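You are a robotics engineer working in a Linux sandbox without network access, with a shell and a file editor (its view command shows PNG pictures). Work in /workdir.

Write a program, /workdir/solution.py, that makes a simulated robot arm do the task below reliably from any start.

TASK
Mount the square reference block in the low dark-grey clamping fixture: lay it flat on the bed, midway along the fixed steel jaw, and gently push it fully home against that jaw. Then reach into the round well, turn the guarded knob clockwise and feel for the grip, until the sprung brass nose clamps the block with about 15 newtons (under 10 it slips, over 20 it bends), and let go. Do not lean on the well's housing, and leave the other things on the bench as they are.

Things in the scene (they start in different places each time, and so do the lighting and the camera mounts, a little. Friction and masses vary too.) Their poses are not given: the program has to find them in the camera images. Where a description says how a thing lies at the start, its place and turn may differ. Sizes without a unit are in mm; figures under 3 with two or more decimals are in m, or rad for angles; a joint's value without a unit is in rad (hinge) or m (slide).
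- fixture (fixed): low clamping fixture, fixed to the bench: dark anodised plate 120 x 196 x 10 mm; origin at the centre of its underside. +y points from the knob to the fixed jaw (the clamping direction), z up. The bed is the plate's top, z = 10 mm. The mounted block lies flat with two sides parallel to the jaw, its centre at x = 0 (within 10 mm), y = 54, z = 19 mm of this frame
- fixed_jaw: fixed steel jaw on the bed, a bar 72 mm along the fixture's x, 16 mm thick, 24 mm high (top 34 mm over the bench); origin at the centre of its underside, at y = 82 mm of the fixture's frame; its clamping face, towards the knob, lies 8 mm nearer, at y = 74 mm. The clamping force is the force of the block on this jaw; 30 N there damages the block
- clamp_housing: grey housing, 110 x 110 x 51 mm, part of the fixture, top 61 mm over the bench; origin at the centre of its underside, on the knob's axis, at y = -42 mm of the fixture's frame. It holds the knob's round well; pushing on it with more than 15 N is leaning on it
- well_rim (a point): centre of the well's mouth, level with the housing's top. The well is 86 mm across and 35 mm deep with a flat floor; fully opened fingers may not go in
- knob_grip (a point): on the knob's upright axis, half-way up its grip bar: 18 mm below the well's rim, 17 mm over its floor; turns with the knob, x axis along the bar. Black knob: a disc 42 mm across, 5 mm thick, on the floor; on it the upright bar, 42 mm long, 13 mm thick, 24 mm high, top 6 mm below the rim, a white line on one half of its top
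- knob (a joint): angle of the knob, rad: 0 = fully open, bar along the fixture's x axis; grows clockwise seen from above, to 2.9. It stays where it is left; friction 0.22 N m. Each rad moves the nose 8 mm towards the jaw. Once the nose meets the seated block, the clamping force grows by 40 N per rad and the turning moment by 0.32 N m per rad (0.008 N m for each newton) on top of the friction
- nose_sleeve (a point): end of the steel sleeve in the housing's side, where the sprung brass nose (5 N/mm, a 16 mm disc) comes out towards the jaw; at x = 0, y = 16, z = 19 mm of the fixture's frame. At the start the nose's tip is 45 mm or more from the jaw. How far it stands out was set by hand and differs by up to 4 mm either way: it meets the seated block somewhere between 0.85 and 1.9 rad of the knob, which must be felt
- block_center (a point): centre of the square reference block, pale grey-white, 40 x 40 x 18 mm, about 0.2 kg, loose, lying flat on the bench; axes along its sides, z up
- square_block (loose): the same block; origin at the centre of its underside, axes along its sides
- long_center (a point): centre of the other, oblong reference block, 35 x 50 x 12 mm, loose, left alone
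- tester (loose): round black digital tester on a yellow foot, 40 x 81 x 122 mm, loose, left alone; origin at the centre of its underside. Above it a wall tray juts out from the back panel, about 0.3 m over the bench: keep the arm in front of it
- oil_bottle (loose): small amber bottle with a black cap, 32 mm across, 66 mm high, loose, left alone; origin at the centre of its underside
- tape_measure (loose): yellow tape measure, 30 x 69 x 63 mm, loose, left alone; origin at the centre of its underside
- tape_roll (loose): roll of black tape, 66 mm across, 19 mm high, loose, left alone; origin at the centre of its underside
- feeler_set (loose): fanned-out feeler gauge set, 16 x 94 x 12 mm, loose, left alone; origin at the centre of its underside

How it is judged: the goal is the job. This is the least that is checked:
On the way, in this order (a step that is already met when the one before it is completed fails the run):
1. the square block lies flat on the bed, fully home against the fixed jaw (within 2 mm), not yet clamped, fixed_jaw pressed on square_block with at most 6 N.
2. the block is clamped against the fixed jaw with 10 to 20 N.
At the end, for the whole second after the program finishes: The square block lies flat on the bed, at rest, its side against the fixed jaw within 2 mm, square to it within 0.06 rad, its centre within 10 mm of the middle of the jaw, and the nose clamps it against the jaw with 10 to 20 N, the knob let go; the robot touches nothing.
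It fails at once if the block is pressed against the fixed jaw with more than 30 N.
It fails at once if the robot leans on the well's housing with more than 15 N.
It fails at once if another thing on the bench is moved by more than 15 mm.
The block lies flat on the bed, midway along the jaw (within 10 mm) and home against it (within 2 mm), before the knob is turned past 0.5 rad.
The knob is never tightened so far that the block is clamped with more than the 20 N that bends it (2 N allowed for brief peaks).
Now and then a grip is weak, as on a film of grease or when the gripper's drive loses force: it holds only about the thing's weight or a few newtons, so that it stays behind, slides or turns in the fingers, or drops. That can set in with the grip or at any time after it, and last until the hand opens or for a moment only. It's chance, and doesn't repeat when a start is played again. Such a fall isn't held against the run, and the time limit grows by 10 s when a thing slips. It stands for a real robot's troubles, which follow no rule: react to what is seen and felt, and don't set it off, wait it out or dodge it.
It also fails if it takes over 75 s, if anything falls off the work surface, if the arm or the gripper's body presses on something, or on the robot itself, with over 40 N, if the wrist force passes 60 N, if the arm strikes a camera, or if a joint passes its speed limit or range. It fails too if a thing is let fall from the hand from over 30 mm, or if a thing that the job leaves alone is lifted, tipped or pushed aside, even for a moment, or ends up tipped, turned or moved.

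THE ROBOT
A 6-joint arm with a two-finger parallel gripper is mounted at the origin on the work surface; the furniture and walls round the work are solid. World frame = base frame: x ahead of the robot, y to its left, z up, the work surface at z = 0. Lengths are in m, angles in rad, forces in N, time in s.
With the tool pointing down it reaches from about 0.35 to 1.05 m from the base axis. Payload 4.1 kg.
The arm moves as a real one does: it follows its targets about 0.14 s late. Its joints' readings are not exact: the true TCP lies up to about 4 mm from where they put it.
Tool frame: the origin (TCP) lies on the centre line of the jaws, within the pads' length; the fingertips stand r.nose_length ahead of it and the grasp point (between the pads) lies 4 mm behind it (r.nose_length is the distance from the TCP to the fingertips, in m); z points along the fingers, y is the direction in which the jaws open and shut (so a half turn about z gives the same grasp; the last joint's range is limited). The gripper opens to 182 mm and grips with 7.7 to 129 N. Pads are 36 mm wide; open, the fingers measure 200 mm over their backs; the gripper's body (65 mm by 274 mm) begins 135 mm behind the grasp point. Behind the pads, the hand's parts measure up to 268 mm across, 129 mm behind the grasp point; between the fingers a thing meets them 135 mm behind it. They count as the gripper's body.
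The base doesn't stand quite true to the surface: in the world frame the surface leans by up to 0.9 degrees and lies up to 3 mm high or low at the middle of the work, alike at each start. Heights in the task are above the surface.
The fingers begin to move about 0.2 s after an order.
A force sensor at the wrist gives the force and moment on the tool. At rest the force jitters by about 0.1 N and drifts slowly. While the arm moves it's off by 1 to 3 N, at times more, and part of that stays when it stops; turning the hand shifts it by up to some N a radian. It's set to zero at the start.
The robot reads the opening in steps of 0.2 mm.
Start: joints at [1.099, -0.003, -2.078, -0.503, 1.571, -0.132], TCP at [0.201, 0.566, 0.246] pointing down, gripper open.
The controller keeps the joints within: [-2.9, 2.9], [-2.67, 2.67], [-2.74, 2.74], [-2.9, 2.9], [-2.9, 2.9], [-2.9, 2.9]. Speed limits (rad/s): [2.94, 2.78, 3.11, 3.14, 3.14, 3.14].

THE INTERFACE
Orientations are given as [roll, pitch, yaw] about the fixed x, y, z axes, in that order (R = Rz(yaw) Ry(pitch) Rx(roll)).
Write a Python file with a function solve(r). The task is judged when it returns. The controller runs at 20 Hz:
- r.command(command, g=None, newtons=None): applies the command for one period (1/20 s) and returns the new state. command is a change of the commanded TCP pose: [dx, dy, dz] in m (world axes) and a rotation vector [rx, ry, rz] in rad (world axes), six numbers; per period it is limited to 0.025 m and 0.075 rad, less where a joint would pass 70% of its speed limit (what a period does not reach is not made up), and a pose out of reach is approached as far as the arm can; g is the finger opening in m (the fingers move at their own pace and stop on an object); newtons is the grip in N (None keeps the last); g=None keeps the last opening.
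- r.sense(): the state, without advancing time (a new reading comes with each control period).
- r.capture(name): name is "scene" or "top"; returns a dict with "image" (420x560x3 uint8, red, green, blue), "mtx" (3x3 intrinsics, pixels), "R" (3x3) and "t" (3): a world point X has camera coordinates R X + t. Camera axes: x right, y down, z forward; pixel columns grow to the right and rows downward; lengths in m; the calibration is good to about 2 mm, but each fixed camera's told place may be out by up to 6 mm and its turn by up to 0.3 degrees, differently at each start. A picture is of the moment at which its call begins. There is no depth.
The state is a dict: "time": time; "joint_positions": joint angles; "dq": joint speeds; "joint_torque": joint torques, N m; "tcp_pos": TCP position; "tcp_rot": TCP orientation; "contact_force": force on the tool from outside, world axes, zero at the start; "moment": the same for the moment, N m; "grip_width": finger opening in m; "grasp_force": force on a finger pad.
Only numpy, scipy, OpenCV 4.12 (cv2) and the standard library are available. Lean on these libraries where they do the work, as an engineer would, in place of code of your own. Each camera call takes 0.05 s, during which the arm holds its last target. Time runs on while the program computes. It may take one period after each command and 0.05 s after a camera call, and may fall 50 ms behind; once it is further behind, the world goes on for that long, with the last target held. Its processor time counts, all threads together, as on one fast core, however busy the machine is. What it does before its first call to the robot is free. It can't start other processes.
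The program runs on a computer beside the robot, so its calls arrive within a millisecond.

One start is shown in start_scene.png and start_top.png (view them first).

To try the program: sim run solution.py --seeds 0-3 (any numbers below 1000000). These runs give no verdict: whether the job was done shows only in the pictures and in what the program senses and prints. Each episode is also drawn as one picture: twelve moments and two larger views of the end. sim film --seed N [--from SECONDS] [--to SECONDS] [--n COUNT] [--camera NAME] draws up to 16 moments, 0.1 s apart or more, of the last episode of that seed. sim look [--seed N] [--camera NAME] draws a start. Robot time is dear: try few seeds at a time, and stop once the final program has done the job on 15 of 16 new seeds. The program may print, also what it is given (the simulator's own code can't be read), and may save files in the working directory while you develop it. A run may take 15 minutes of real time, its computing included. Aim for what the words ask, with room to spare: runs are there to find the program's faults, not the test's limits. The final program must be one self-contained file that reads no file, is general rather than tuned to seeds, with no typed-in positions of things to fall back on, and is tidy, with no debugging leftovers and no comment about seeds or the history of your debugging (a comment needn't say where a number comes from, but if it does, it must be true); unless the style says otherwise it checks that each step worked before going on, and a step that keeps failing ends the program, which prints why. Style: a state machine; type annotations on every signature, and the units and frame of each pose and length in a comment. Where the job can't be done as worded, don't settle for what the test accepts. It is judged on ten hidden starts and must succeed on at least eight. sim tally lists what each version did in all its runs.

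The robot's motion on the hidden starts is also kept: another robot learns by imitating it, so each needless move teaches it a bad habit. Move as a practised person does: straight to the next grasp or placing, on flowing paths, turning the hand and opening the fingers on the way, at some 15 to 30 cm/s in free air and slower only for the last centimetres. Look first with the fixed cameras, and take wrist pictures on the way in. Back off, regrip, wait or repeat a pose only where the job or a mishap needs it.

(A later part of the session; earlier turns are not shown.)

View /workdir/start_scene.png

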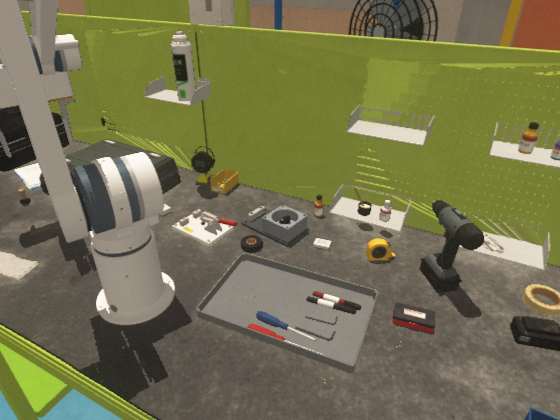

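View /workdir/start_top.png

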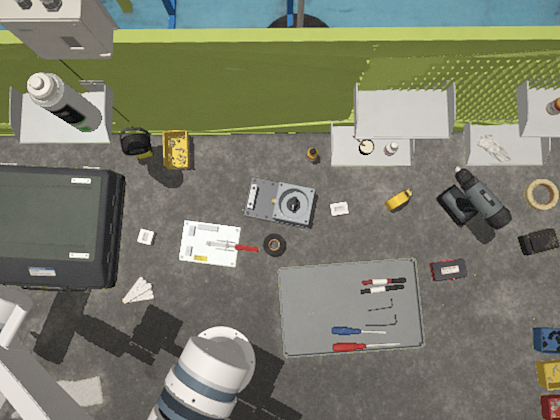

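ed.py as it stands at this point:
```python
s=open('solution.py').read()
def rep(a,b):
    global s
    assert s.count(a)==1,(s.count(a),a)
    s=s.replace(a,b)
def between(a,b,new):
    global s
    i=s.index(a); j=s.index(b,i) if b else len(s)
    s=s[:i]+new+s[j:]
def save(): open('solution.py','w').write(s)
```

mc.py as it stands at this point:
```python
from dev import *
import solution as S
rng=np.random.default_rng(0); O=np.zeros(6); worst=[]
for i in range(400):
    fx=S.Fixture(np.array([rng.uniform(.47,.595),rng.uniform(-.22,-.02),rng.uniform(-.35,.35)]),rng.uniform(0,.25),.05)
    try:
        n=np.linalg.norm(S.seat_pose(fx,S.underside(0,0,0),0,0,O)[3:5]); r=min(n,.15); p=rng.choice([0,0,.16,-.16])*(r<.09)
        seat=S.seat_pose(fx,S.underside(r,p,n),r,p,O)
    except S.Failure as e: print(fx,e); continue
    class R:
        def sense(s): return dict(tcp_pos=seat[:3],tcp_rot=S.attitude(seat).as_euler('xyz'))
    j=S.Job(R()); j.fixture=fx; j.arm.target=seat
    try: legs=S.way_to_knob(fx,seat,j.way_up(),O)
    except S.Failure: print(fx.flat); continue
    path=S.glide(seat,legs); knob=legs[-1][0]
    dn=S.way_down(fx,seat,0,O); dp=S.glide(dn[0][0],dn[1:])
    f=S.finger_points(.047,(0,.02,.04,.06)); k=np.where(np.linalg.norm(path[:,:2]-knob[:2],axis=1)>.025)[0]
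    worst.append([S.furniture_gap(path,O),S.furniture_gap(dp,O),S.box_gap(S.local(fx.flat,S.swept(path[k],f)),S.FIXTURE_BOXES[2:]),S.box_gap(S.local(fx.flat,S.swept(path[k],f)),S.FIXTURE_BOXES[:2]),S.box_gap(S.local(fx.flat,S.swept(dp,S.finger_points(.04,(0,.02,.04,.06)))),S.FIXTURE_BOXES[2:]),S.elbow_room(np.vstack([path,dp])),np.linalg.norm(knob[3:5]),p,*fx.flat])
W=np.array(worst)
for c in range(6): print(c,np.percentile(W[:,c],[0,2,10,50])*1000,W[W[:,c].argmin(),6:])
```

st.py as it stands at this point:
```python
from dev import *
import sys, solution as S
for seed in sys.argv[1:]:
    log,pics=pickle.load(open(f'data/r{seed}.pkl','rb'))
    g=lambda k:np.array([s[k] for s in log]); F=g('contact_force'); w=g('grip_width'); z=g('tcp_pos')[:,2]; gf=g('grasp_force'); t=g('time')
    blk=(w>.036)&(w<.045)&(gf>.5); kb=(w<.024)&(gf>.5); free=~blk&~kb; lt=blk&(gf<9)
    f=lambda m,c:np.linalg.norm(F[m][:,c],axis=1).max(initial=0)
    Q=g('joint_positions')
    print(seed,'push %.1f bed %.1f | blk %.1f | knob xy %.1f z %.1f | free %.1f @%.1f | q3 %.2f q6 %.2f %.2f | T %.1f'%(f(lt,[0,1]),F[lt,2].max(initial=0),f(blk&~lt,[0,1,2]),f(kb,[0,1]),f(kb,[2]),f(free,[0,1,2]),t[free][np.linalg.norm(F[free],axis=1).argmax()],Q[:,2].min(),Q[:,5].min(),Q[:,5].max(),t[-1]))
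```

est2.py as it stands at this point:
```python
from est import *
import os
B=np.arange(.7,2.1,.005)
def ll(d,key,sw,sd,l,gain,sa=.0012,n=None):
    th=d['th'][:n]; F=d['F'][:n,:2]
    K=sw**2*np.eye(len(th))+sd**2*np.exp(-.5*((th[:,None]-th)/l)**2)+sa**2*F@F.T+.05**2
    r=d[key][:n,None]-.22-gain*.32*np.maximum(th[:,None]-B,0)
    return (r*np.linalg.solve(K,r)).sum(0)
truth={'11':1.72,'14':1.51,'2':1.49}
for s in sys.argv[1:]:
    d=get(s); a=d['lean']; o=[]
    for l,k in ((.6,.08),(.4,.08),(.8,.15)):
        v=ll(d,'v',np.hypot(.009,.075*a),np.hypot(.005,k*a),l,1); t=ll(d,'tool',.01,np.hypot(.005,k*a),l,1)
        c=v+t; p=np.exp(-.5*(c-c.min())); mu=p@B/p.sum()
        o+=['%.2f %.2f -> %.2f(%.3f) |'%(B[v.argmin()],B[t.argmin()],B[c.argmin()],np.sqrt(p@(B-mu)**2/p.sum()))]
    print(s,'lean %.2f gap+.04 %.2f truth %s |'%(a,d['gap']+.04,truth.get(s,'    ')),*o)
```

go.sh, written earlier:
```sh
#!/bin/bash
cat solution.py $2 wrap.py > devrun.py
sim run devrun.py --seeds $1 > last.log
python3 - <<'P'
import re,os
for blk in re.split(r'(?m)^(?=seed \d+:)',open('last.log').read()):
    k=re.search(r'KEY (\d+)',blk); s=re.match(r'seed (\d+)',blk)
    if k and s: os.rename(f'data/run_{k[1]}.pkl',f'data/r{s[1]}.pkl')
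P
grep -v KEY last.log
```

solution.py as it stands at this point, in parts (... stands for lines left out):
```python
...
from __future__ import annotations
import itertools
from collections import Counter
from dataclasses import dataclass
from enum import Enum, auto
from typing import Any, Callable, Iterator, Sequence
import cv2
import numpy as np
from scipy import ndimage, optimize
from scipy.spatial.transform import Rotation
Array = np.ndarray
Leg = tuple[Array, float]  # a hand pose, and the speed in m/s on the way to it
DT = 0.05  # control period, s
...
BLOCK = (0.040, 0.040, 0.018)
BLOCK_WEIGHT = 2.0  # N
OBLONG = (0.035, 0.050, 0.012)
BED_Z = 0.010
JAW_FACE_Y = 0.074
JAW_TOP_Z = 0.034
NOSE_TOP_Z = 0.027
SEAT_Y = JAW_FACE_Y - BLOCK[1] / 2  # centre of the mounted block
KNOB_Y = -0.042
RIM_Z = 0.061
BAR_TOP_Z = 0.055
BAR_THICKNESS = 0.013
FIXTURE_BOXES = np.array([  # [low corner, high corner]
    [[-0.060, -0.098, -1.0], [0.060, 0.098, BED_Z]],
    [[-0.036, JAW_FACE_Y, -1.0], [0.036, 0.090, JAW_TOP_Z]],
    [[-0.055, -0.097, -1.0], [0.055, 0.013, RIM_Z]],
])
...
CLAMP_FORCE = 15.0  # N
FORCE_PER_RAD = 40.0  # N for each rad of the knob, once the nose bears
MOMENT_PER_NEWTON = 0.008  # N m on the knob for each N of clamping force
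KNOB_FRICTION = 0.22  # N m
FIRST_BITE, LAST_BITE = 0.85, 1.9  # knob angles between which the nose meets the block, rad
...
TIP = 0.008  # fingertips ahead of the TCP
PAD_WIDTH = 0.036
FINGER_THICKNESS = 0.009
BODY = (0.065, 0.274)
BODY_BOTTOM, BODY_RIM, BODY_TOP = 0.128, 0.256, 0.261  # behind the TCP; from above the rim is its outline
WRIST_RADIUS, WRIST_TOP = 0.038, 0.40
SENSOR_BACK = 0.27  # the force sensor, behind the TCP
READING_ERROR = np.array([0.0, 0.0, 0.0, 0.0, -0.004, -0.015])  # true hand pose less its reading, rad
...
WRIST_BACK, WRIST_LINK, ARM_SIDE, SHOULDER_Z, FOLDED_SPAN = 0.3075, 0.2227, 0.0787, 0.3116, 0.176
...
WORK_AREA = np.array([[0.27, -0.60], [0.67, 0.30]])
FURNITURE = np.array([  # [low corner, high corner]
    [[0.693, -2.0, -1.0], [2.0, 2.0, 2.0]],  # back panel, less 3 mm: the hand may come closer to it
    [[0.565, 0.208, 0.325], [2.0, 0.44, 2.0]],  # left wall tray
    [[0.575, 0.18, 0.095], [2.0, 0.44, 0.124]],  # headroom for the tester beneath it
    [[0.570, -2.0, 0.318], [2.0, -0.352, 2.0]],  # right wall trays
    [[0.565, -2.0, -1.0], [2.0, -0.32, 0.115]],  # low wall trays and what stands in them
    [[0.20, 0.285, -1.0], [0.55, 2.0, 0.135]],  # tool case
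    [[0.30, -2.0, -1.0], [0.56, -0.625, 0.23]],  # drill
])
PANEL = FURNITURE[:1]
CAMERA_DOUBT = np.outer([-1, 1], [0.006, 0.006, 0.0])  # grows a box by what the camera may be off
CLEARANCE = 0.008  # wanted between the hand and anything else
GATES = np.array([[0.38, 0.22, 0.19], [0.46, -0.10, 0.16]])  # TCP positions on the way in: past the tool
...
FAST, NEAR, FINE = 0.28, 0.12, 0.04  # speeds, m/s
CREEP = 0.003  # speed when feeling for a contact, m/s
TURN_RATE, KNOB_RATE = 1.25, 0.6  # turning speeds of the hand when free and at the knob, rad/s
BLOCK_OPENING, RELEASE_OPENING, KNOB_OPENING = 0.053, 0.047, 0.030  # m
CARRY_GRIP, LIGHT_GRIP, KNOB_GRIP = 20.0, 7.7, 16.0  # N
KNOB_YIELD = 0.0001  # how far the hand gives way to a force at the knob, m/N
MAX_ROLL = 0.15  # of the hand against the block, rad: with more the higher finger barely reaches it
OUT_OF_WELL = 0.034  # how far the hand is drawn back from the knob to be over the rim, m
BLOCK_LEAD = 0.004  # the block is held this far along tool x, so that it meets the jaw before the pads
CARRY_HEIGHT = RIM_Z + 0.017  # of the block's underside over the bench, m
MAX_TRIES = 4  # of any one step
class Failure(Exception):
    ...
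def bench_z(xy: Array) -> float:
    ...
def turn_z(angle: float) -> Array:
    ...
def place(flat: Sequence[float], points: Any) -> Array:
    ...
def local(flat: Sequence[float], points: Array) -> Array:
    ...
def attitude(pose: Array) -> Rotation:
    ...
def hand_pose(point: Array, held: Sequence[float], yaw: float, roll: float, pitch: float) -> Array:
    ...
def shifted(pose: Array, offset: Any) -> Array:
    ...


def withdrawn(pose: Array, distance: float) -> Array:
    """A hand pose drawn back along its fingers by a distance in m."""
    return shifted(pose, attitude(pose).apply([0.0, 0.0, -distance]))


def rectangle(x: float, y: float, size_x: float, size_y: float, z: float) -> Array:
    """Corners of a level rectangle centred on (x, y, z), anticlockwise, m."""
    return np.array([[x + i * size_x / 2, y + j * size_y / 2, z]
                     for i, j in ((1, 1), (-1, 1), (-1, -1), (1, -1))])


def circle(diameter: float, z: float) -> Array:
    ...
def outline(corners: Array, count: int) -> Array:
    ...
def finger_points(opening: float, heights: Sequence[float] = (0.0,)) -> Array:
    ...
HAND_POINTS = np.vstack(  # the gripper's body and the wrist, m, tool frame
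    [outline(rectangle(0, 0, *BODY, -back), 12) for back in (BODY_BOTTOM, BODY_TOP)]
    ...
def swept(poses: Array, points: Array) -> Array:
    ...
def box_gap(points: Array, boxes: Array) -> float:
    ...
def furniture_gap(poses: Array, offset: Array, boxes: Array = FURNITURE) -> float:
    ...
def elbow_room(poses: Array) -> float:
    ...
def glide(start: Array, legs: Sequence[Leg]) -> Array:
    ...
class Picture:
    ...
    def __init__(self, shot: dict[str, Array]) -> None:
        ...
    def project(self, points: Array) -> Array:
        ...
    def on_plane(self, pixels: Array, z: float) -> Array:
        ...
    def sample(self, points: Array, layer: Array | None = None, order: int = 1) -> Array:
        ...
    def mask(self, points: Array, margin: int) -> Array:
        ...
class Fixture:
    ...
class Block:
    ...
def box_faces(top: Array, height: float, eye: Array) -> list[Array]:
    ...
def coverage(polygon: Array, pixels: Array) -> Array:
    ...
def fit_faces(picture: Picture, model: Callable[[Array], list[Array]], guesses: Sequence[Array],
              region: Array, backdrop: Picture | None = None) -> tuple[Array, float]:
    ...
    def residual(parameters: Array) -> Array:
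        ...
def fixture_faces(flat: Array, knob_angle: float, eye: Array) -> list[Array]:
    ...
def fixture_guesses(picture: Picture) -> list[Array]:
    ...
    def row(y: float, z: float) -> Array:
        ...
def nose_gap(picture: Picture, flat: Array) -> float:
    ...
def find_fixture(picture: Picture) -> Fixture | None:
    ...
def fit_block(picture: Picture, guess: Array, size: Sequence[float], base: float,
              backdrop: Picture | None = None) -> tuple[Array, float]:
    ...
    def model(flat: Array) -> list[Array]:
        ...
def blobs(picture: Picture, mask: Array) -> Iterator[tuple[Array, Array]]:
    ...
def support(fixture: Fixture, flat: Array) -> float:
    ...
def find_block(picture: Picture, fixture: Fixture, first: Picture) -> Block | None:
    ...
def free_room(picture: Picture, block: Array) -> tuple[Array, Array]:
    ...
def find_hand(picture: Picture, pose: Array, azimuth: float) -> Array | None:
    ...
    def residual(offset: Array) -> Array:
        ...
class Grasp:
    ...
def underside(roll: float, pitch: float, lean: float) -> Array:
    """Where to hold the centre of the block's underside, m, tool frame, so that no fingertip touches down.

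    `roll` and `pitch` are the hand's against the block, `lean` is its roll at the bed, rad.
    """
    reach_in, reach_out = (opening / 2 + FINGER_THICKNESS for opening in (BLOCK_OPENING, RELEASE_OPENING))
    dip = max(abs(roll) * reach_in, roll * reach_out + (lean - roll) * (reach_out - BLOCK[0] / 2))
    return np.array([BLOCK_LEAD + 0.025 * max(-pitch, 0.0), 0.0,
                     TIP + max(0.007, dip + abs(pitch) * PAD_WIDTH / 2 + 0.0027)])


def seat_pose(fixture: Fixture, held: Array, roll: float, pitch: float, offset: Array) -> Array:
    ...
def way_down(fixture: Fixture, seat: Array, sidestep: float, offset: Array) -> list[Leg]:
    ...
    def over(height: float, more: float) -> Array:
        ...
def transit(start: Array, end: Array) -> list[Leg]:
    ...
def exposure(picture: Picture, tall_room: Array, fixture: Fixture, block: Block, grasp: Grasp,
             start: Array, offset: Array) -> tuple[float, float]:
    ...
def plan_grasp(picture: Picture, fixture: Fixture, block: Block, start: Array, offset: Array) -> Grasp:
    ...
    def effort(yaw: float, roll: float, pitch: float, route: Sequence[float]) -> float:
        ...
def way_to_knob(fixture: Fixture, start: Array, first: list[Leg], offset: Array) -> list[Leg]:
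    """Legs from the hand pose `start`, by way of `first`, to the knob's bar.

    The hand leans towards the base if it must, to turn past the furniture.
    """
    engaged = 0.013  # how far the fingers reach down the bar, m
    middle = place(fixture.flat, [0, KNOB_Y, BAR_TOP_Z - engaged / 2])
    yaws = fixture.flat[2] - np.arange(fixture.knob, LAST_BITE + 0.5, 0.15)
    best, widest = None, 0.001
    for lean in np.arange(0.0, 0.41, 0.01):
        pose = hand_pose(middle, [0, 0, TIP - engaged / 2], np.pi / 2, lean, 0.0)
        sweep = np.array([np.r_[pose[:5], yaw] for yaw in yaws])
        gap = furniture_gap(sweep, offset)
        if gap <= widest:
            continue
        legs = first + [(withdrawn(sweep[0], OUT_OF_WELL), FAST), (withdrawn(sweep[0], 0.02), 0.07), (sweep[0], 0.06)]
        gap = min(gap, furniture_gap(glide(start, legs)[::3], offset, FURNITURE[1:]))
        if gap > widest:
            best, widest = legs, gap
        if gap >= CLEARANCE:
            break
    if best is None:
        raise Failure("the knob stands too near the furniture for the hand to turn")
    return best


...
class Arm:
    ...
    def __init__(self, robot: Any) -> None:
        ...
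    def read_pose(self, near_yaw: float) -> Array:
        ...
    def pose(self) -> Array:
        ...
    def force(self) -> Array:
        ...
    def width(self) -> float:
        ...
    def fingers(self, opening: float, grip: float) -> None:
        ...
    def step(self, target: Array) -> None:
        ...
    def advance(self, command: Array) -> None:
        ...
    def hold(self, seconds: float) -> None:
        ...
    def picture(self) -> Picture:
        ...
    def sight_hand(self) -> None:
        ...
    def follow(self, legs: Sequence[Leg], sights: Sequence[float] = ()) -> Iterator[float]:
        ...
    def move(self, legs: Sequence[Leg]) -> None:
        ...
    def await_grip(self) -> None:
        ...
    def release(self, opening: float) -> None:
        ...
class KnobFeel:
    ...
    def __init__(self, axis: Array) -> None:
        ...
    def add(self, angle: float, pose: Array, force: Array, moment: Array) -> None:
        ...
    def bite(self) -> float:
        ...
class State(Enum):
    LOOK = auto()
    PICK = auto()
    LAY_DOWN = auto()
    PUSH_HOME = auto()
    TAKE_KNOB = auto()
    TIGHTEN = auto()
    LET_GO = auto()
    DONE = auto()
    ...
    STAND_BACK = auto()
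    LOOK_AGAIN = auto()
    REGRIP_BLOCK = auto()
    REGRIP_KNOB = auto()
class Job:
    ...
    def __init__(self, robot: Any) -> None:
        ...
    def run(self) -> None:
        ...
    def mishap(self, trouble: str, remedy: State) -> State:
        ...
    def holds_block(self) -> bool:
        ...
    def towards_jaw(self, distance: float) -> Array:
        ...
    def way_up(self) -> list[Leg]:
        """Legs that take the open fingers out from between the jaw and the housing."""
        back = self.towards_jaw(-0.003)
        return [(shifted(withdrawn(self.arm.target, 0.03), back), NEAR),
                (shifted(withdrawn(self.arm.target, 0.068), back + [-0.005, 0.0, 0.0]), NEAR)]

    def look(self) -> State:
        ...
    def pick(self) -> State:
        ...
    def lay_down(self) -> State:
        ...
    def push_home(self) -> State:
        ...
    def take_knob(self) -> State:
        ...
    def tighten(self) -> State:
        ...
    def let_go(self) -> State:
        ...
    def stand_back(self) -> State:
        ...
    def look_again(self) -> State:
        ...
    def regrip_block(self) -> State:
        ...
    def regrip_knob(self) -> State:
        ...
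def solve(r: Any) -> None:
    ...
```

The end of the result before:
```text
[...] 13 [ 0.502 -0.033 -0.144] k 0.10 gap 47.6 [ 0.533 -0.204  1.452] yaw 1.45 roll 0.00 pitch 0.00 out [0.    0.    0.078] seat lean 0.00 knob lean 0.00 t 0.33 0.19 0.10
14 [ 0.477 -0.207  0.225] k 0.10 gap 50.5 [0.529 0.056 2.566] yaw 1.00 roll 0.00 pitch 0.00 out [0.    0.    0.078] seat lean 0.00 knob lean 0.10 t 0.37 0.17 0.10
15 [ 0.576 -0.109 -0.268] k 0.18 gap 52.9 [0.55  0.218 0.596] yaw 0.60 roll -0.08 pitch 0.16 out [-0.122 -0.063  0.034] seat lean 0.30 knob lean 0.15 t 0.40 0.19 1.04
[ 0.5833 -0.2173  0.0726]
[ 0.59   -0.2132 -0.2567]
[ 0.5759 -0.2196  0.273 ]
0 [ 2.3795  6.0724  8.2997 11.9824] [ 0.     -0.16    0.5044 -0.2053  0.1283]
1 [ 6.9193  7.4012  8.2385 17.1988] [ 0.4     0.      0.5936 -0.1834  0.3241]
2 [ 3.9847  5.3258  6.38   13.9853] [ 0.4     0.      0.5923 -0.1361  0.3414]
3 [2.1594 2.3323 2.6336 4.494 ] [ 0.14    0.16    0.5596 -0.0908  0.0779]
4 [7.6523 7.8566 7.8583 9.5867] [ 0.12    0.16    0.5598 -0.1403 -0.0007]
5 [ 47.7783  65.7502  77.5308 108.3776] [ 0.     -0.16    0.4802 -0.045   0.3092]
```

```bash
cd /workdir; export OMP_NUM_THREADS=1 OPENBLAS_NUM_THREADS=1; python3 - <<'E'
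from ed import *
rep("legs = first + [(withdrawn(sweep[0], OUT_OF_WELL), FAST), (withdrawn(sweep[0], 0.02), 0.07), (sweep[0], 0.06)]","legs = first + [(withdrawn(sweep[0], OUT_OF_WELL + dip(pose)), FAST), (withdrawn(sweep[0], 0.02), 0.07),\n                        (sweep[0], 0.06)]")
rep("withdrawn(self.arm.target, 0.068)","withdrawn(self.arm.target, 0.068 + dip(self.arm.target))")
rep("    dip = max(abs(roll)","    lowest = max(abs(roll)"); rep("max(0.007, dip + abs","max(0.007, lowest + abs")
rep('''def rectangle(''','''def dip(pose: Array) -> float:
    """About how much lower, m, the open fingers' corners hang because the hand leans."""
    return float(np.linalg.norm(pose[3:5]) * (BLOCK_OPENING / 2 + FINGER_THICKNESS))


def rectangle(''')
save()
E
python3 mc.py | tail -6
cat > t3.py <<'E'
_ph=Job.push_home
def ph(self):
    self.disturbed=True
    return _ph(self)
Job.push_home=ph
E
F='grep -v -e drawn -e ^....[A-Z_]*.[0-9.]*$ -e printed -e sight -e pick.err'
./go.sh 0,15,17,20 t3.py | $F; ./go.sh 23-30 | $F;  python3 st.py 0 15 17 20 23 24 25 26 27 28 29 30; python3 est2.py 0 15 17 20 23 24 25 26 27 28 29 30
```

```text
0 [-0.1465  5.5637  8.2993 12.1139] [ 0.34    0.      0.591  -0.2072  0.1819]
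1 [ 6.9193  7.4012  8.2385 17.1988] [ 0.4     0.      0.5936 -0.1834  0.3241]
2 [ 5.7885  6.1528  6.8154 15.448 ] [ 0.      0.16    0.4978 -0.1085 -0.3415]
3 [2.1594 2.3323 2.6336 4.494 ] [ 0.14    0.16    0.5596 -0.0908  0.0779]
4 [7.6523 7.8566 7.8583 9.5867] [ 0.12    0.16    0.5598 -0.1403 -0.0007]
5 [ 47.7783  65.6841  77.1323 108.1456] [ 0.     -0.16    0.4802 -0.045   0.3092]
seed 0: ran (20.17 s, 0.37 s of it while the program computed)
  peaks (forces smoothed over 0.04 s; joint_speed as a share of its limit): {'wrist_N': 26.38, 'joint_speed': 0.26}
    Fixture(flat=array([ 0.5107, -0.1214, -0.2939]), knob=0.035209601888724906, gap=0.04873152771269157) Block(flat=array([ 0.4856, -0.2964,  1.1859]), base=0.0) 1.1859431351964453 0.0 -0.16
    bed at [-0.3757 -2.1241 -0.0401  1.179  -1.2474  1.0361] [-0.5802  0.2615  2.4986] 0.039963
    jaw at -0.688701479024439 [ 0.241  -8.399   9.1124] 0.039963
    10.3 s: the block's seat needs a look
    again Block(flat=array([ 0.5253, -0.0698,  1.2735]), base=np.float64(0.01)) -0.0009720114925182245 -0.00043737161750000836 -0.0034038095429878013
    knob [ 0.4986 -0.1616  0.0482  0.      0.     -0.3291] [-0.048   0.081   0.4037 -0.43   -1.2744 -0.4204] [8.0643 8.2996 0.3723] 0.01386
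    bite 1.1800000000000004 gap says 1.1266505659751709
    Clamped with about 14.4 N, by feel
seed 15: ran (21.98 s, 0.68 s of it while the program computed)
  peaks (forces smoothed over 0.04 s; joint_speed as a share of its limit): {'wrist_N': 19.65, 'joint_speed': 0.48}
    Fixture(flat=array([ 0.5758, -0.109 , -0.268 ]), knob=0.18447493389441372, gap=0.052943278923560405) Block(flat=array([0.5505, 0.2176, 0.596 ]), base=0.0) 0.5959856224784019 -0.08 0.16
    bed at [-0.7354 -2.8721  0.012  -0.0056 -0.227   0.4678] [-0.2866 -0.0826 -0.7603] 0.040194
    jaw at 0.5010339931682 [-0.2895 -2.3863 -1.4927] 0.040194
    10.4 s: the block's seat needs a look
    again Block(flat=array([ 0.5893, -0.0574,  2.8588]), base=np.float64(0.01)) -0.0005700300039606417 -0.0006580712093566463 -0.014774670272542423
    knob [ 0.5644 -0.1495  0.048  -0.     -0.14   -0.4525] [-0.3784 -0.7254  0.3832 -4.4826  1.2522  0.2867] [ -8.1168 -12.8618  -1.4931] 0.015015
    bite 1.880000000000001 gap says 1.8023847993394644
    Clamped with about 14.5 N, by feel
seed 17: ran (13.81 s, 2.26 s of it while the program computed)
  peaks (forces smoothed over 0.04 s; joint_speed as a share of its limit): {'wrist_N': 9.23, 'joint_speed': 0.37}
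    Fixture(flat=array([ 0.5877, -0.1329, -0.0826]), knob=0.1948779342718555, gap=0.04697984256932479) Block(flat=array([0.4841, 0.0946, 2.5755]), base=0.0) 1.0046633590532186 0.15 0.0
    7.1 s: the block met the bed early: it has slid or turned
    8.3 s: the block is not between the fingers
    again Block(flat=array([ 0.593 , -0.0807,  1.5224]), base=np.float64(0.01)) 0.0009674630070597423 -0.0015878296323183771 0.03421174108973846
    Stopped: there is no room for the hand round the block
seed 20: ran (16.12 s, 0.42 s of it while the program computed)
  peaks (forces smoothed over 0.04 s; joint_speed as a share of its limit): {'wrist_N': 5.09, 'joint_speed': 0.33}
    Fixture(flat=array([ 0.5816, -0.0738,  0.0163]), knob=0.07454696737100208, gap=0.053159409174703895) Block(flat=array([0.5075, 0.1494, 2.9972]), base=0.0) 1.4264456413451572 0.15 0.0
    bed at [ 0.0027 -3.2101  0.259  -0.1091  0.2145 -0.0224] [-0.1378 -0.2306 -0.3076] 0.040656
    jaw at -0.14198806215948073 [-0.1997 -3.063  -2.2095] 0.040656
    8.4 s: the block's seat needs a look
    10.6 s: the block is not to be seen lying flat
    12.0 s: the block is not to be seen lying flat
    13.3 s: the block is not to be seen lying flat
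    14.7 s: the block is not to be seen lying flat
    Stopped: STAND_BACK was tried 4 times; last trouble: the block is not to be seen lying flat
seed 23: ran (26.42 s, 0.52 s of it while the program computed)
  peaks (forces smoothed over 0.04 s; joint_speed as a share of its limit): {'wrist_N': 16.5, 'joint_speed': 0.27}
    Fixture(flat=array([ 0.4927, -0.1581, -0.2329]), knob=0.08813840149001473, gap=0.05210682379072471) Block(flat=array([ 0.3388, -0.318 , -0.176 ]), base=0.0) 1.3947479818364656 0.0 0.0
    5.9 s: the block slipped out of the fingers
    again Block(flat=array([ 0.3325, -0.3149,  2.8512]), base=0.0) -0.11973855745258534 -0.2435439256943356 -0.057531969803496175
    13.5 s: the block met the bed early: it has slid or turned
    jaw at -4.954297054765893 [-0.5398 -5.3261 -2.3633] 0.039963
    15.9 s: the block's seat needs a look
    again Block(flat=array([ 0.5048, -0.1066,  1.3429]), base=np.float64(0.01)) -0.00016261715667590434 -0.0011015847804047366 0.004999792404292158
    knob [ 0.483  -0.1989  0.048   0.      0.     -0.321 ] [-0.3753 -0.2555  0.3431 -1.5509 -0.3727 -0.5186] [ 2.5885 -4.9701 -2.3532] 0.012936
    bite 1.6000000000000008 gap says 1.6014913753306037
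    Clamped with about 14.5 N, by feel
seed 24: ran (19.27 s, 0.27 s of it while the program computed)
  peaks (forces smoothed over 0.04 s; joint_speed as a share of its limit): {'wrist_N': 13.86, 'joint_speed': 0.36}
    Fixture(flat=array([ 0.5758, -0.1524,  0.0046]), knob=0.0, gap=0.04880237236711951) Block(flat=array([ 0.435 , -0.2701,  1.9082]), base=0.0) 1.9082174073787193 0.15 0.0
    bed at [-0.0078 -3.002  -0.0656  0.5714 -0.002   0.001 ] [-0.0815  0.0176 -0.784 ] 0.040887
    jaw at 0.30084142176489287 [-0.4886 -3.8726 -1.8002] 0.040887
    knob [ 0.5756 -0.1944  0.0477 -0.     -0.25    0.0046] [ 0.0715 -0.307   0.5528  0.4314 -1.377  -1.6384] [-9.9712 -1.3955  2.4387] 0.012936
    bite 1.0700000000000003 gap says 1.100296545889939
    Clamped with about 14.5 N, by feel
seed 25: ran (20.45 s, 0.3 s of it while the program computed)
  peaks (forces smoothed over 0.04 s; joint_speed as a share of its limit): {'wrist_N': 23.21, 'joint_speed': 0.37}
    Fixture(flat=array([ 0.537 , -0.1497, -0.0743]), knob=0.19422581444510378, gap=0.052843364058919026) Block(flat=array([ 0.3967, -0.4544,  1.3097]), base=0.0) 1.3097339968893138 0.0 0.0
    bed at [-0.584  -3.2133 -0.3116 -0.402   0.4259  0.0013] [-0.7279  0.5602  1.1369] 0.039963
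    jaw at -1.1268189753790212 [ 0.2326 -5.9822  5.055 ] 0.039963
    knob [ 0.5339 -0.1916  0.0479  0.      0.     -0.2685] [-0.9738  0.4451 -0.1621  1.3237  0.0716 -1.5071] [ 3.8273 14.7004  2.0701] 0.013398
    bite 1.7550000000000008 gap says 1.7996463218099819
    Clamped with about 14.4 N, by feel
seed 26: ran (20.49 s, 0.24 s of it while the program computed)
  peaks (forces smoothed over 0.04 s; joint_speed as a share of its limit): {'wrist_N': 35.15, 'joint_speed': 0.33}
    Fixture(flat=array([ 0.5297, -0.1439,  0.1248]), knob=0.12285556661815178, gap=0.052424052167067324) Block(flat=array([0.43  , 0.1931, 2.8716]), base=0.0) 1.3008268762518846 0.0 0.0
    7.0 s: the block met the bed early: it has slid or turned
    jaw at -2.3456851087225936 [ 0.0885 -5.6651 -2.5286] 0.039963
    9.9 s: the block's seat needs a look
    again Block(flat=array([ 0.5221, -0.0906,  1.6922]), base=np.float64(0.01)) -0.0008482400290968729 -0.00010043441642768741 -0.0033797725781230525
    knob [ 0.5349 -0.1856  0.048   0.      0.      0.002 ] [ 1.1821 -0.4143  1.183  -1.0903 -3.7356 -0.3248] [9.1533 8.8673 5.3214] 0.013398
    bite 1.705000000000001 gap says 1.6758620875015673
    Clamped with about 14.4 N, by feel
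seed 27: ran (20.88 s, 1.08 s of it while the program computed)
  peaks (forces smoothed over 0.04 s; joint_speed as a share of its limit): {'wrist_N': 33.47, 'joint_speed': 0.38}
    Fixture(flat=array([ 0.5431, -0.1504, -0.102 ]), knob=0.1559279200641438, gap=0.05152176334325205) Block(flat=array([ 0.5361, -0.4383,  0.1848]), base=0.0) 0.1848391476191293 0.15 0.08
    bed at [-0.4487 -3.1932 -0.051  -0.2494  0.07   -0.031 ] [-0.4381 -0.4501 -0.0543] 0.040656
    jaw at 0.26780959984808017 [-0.1233 -2.7994 -2.4234] 0.040656
    knob [ 0.5388 -0.1921  0.0479  0.      0.     -0.2579] [ 0.6048 -0.0722  0.8636  1.8866 -3.8825 -2.3268] [ 2.672  14.9104 14.5069] 0.015477
    bite 1.6000000000000008 gap says 1.59614833797065
    Clamped with about 14.5 N, by feel
seed 28: ran (18.56 s, 0.31 s of it while the program computed)
  peaks (forces smoothed over 0.04 s; joint_speed as a share of its limit): {'wrist_N': 23.06, 'joint_speed': 0.36}
    Fixture(flat=array([ 0.5233, -0.1219, -0.2777]), knob=0.056414277856829065, gap=0.047247407803134085) Block(flat=array([ 0.4088, -0.3925,  2.624 ]), base=0.0) 1.0532245444188653 0.08 0.0
    bed at [-0.7279 -2.6266 -0.3428  0.2053 -0.2322  0.0463] [-0.8979  0.3316  1.0443] 0.040425
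    jaw at -0.5066583016928442 [-0.7323 -7.3135 10.587 ] 0.040425
    knob [ 0.5117 -0.1622  0.0481  0.      0.     -0.3342] [-1.2271 -0.3525 -0.1141 -0.0826  0.7339 -2.1571] [2.2228 5.3775 0.1114] 0.01386
    bite 0.9600000000000002 gap says 0.9623402532485896
    Clamped with about 14.6 N, by feel
seed 29: ran (19.29 s, 0.69 s of it while the program computed)
  peaks (forces smoothed over 0.04 s; joint_speed as a share of its limit): {'wrist_N': 24.9, 'joint_speed': 0.38}
    Fixture(flat=array([ 0.5451, -0.0605, -0.1369]), knob=0.18372504852695515, gap=0.048304111547351807) Block(flat=array([ 0.5302, -0.4052,  3.0177]), base=0.0) -0.12386721165551728 0.05 0.08
    bed at [-0.9435 -2.3905 -0.0901  2.204   0.4472  0.0362] [ 0.1041  0.0398 -0.6129] 0.040194
    jaw at -1.7485167058247602 [-0.7475 -3.3159 -1.9963] 0.040194
    knob [ 0.5394 -0.1021  0.0484  0.      0.     -0.3207] [-0.7661  0.4404 -0.0382  1.9838 -0.3139 -1.7542] [ 3.4779 10.7659  0.238 ] 0.013167
    bite 1.2800000000000005 gap says 1.221738991945931
    Clamped with about 14.5 N, by feel
seed 30: ran (18.98 s, 0.28 s of it while the program computed)
  peaks (forces smoothed over 0.04 s; joint_speed as a share of its limit): {'wrist_N': 18.23, 'joint_speed': 0.54}
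    Fixture(flat=array([ 0.5106, -0.1924,  0.0584]), knob=0.060395616847108036, gap=0.05091023734170605) Block(flat=array([0.5134, 0.0728, 0.7008]), base=0.0) 0.7007539087509649 0.0 0.0
    bed at [ 0.4365 -2.6603  0.5687 -0.4873  0.3943  1.3535] [-0.5439  1.18    2.167 ] 0.039963
    jaw at 0.33613670114596234 [ 0.0872 -7.8424 11.3719] 0.039963
    knob [ 0.513  -0.2343  0.0478 -0.     -0.01   -0.002 ] [-0.6925  1.1636 -0.2938  3.9588 -1.0616 -1.7857] [-2.6972  8.0804 11.2472] 0.013398
    bite 1.4300000000000006 gap says 1.4241752845603641
    Clamped with about 14.5 N, by feel
0 push 9.3 bed 10.1 | blk 3.7 | knob xy 19.4 z 21.6 | free 3.2 @0.7 | q3 -2.61 q6 -1.81 1.37 | T 18.8
15 push 3.5 bed 0.7 | blk 4.8 | knob xy 19.6 z 6.0 | free 3.1 @3.1 | q3 -2.71 q6 -2.12 2.08 | T 20.6
17 push 2.2 bed 9.3 | blk 4.0 | knob xy 0.0 z 0.0 | free 7.9 @8.4 | q3 -2.62 q6 -1.82 -0.13 | T 10.5
20 push 4.0 bed 0.2 | blk 5.0 | knob xy 0.0 z 0.0 | free 3.8 @11.0 | q3 -2.65 q6 -2.34 -0.13 | T 14.7
23 push 6.7 bed 16.7 | blk 4.3 | knob xy 9.3 z 13.2 | free 4.6 @8.2 | q3 -2.65 q6 -2.33 1.66 | T 25.0
24 push 3.9 bed 1.9 | blk 4.8 | knob xy 18.4 z 10.7 | free 3.3 @0.6 | q3 -2.62 q6 -2.73 0.92 | T 17.9
25 push 7.3 bed 7.9 | blk 4.8 | knob xy 22.0 z 8.6 | free 3.8 @0.7 | q3 -2.54 q6 -2.36 1.71 | T 19.1
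26 push 7.2 bed 17.3 | blk 3.9 | knob xy 21.2 z 32.0 | free 3.6 @10.8 | q3 -2.59 q6 -2.05 1.47 | T 19.1
27 push 4.4 bed 4.5 | blk 4.1 | knob xy 23.5 z 29.5 | free 3.0 @1.5 | q3 -2.59 q6 -1.88 1.58 | T 19.5
28 push 8.4 bed 10.7 | blk 4.5 | knob xy 23.2 z 7.7 | free 2.9 @0.7 | q3 -2.57 q6 -2.00 1.14 | T 17.2
29 push 3.6 bed 4.0 | blk 4.9 | knob xy 21.6 z 12.0 | free 3.3 @1.1 | q3 -2.57 q6 -1.67 1.45 | T 17.9
30 push 9.0 bed 16.6 | blk 4.2 | knob xy 17.0 z 13.7 | free 3.4 @0.6 | q3 -2.50 q6 -2.06 1.17 | T 17.6
0 lean 0.00 gap+.04 1.17 truth      | 1.18 1.18 -> 1.18(0.009) | 1.18 1.18 -> 1.18(0.009) | 1.18 1.18 -> 1.18(0.009) |
15 lean 0.14 gap+.04 1.84 truth      | 1.87 1.82 -> 1.86(0.024) | 1.87 1.79 -> 1.87(0.030) | 1.85 1.79 -> 1.82(0.028) |
Traceback (most recent call last):
  File "/workdir/est2.py", line 11, in <module>
    d=get(s); a=d['lean']; o=[]
  File "/workdir/est.py", line 7, in get
    I=[i for k,i in enumerate(I) if i-I[0]==k]; L=[log[i] for i in I]; pre=log[I[0]-5:I[0]-1]; post=log[I[-1]+2:I[-1]+6]
                                                                               ~^^^
IndexError: list index out of range
```

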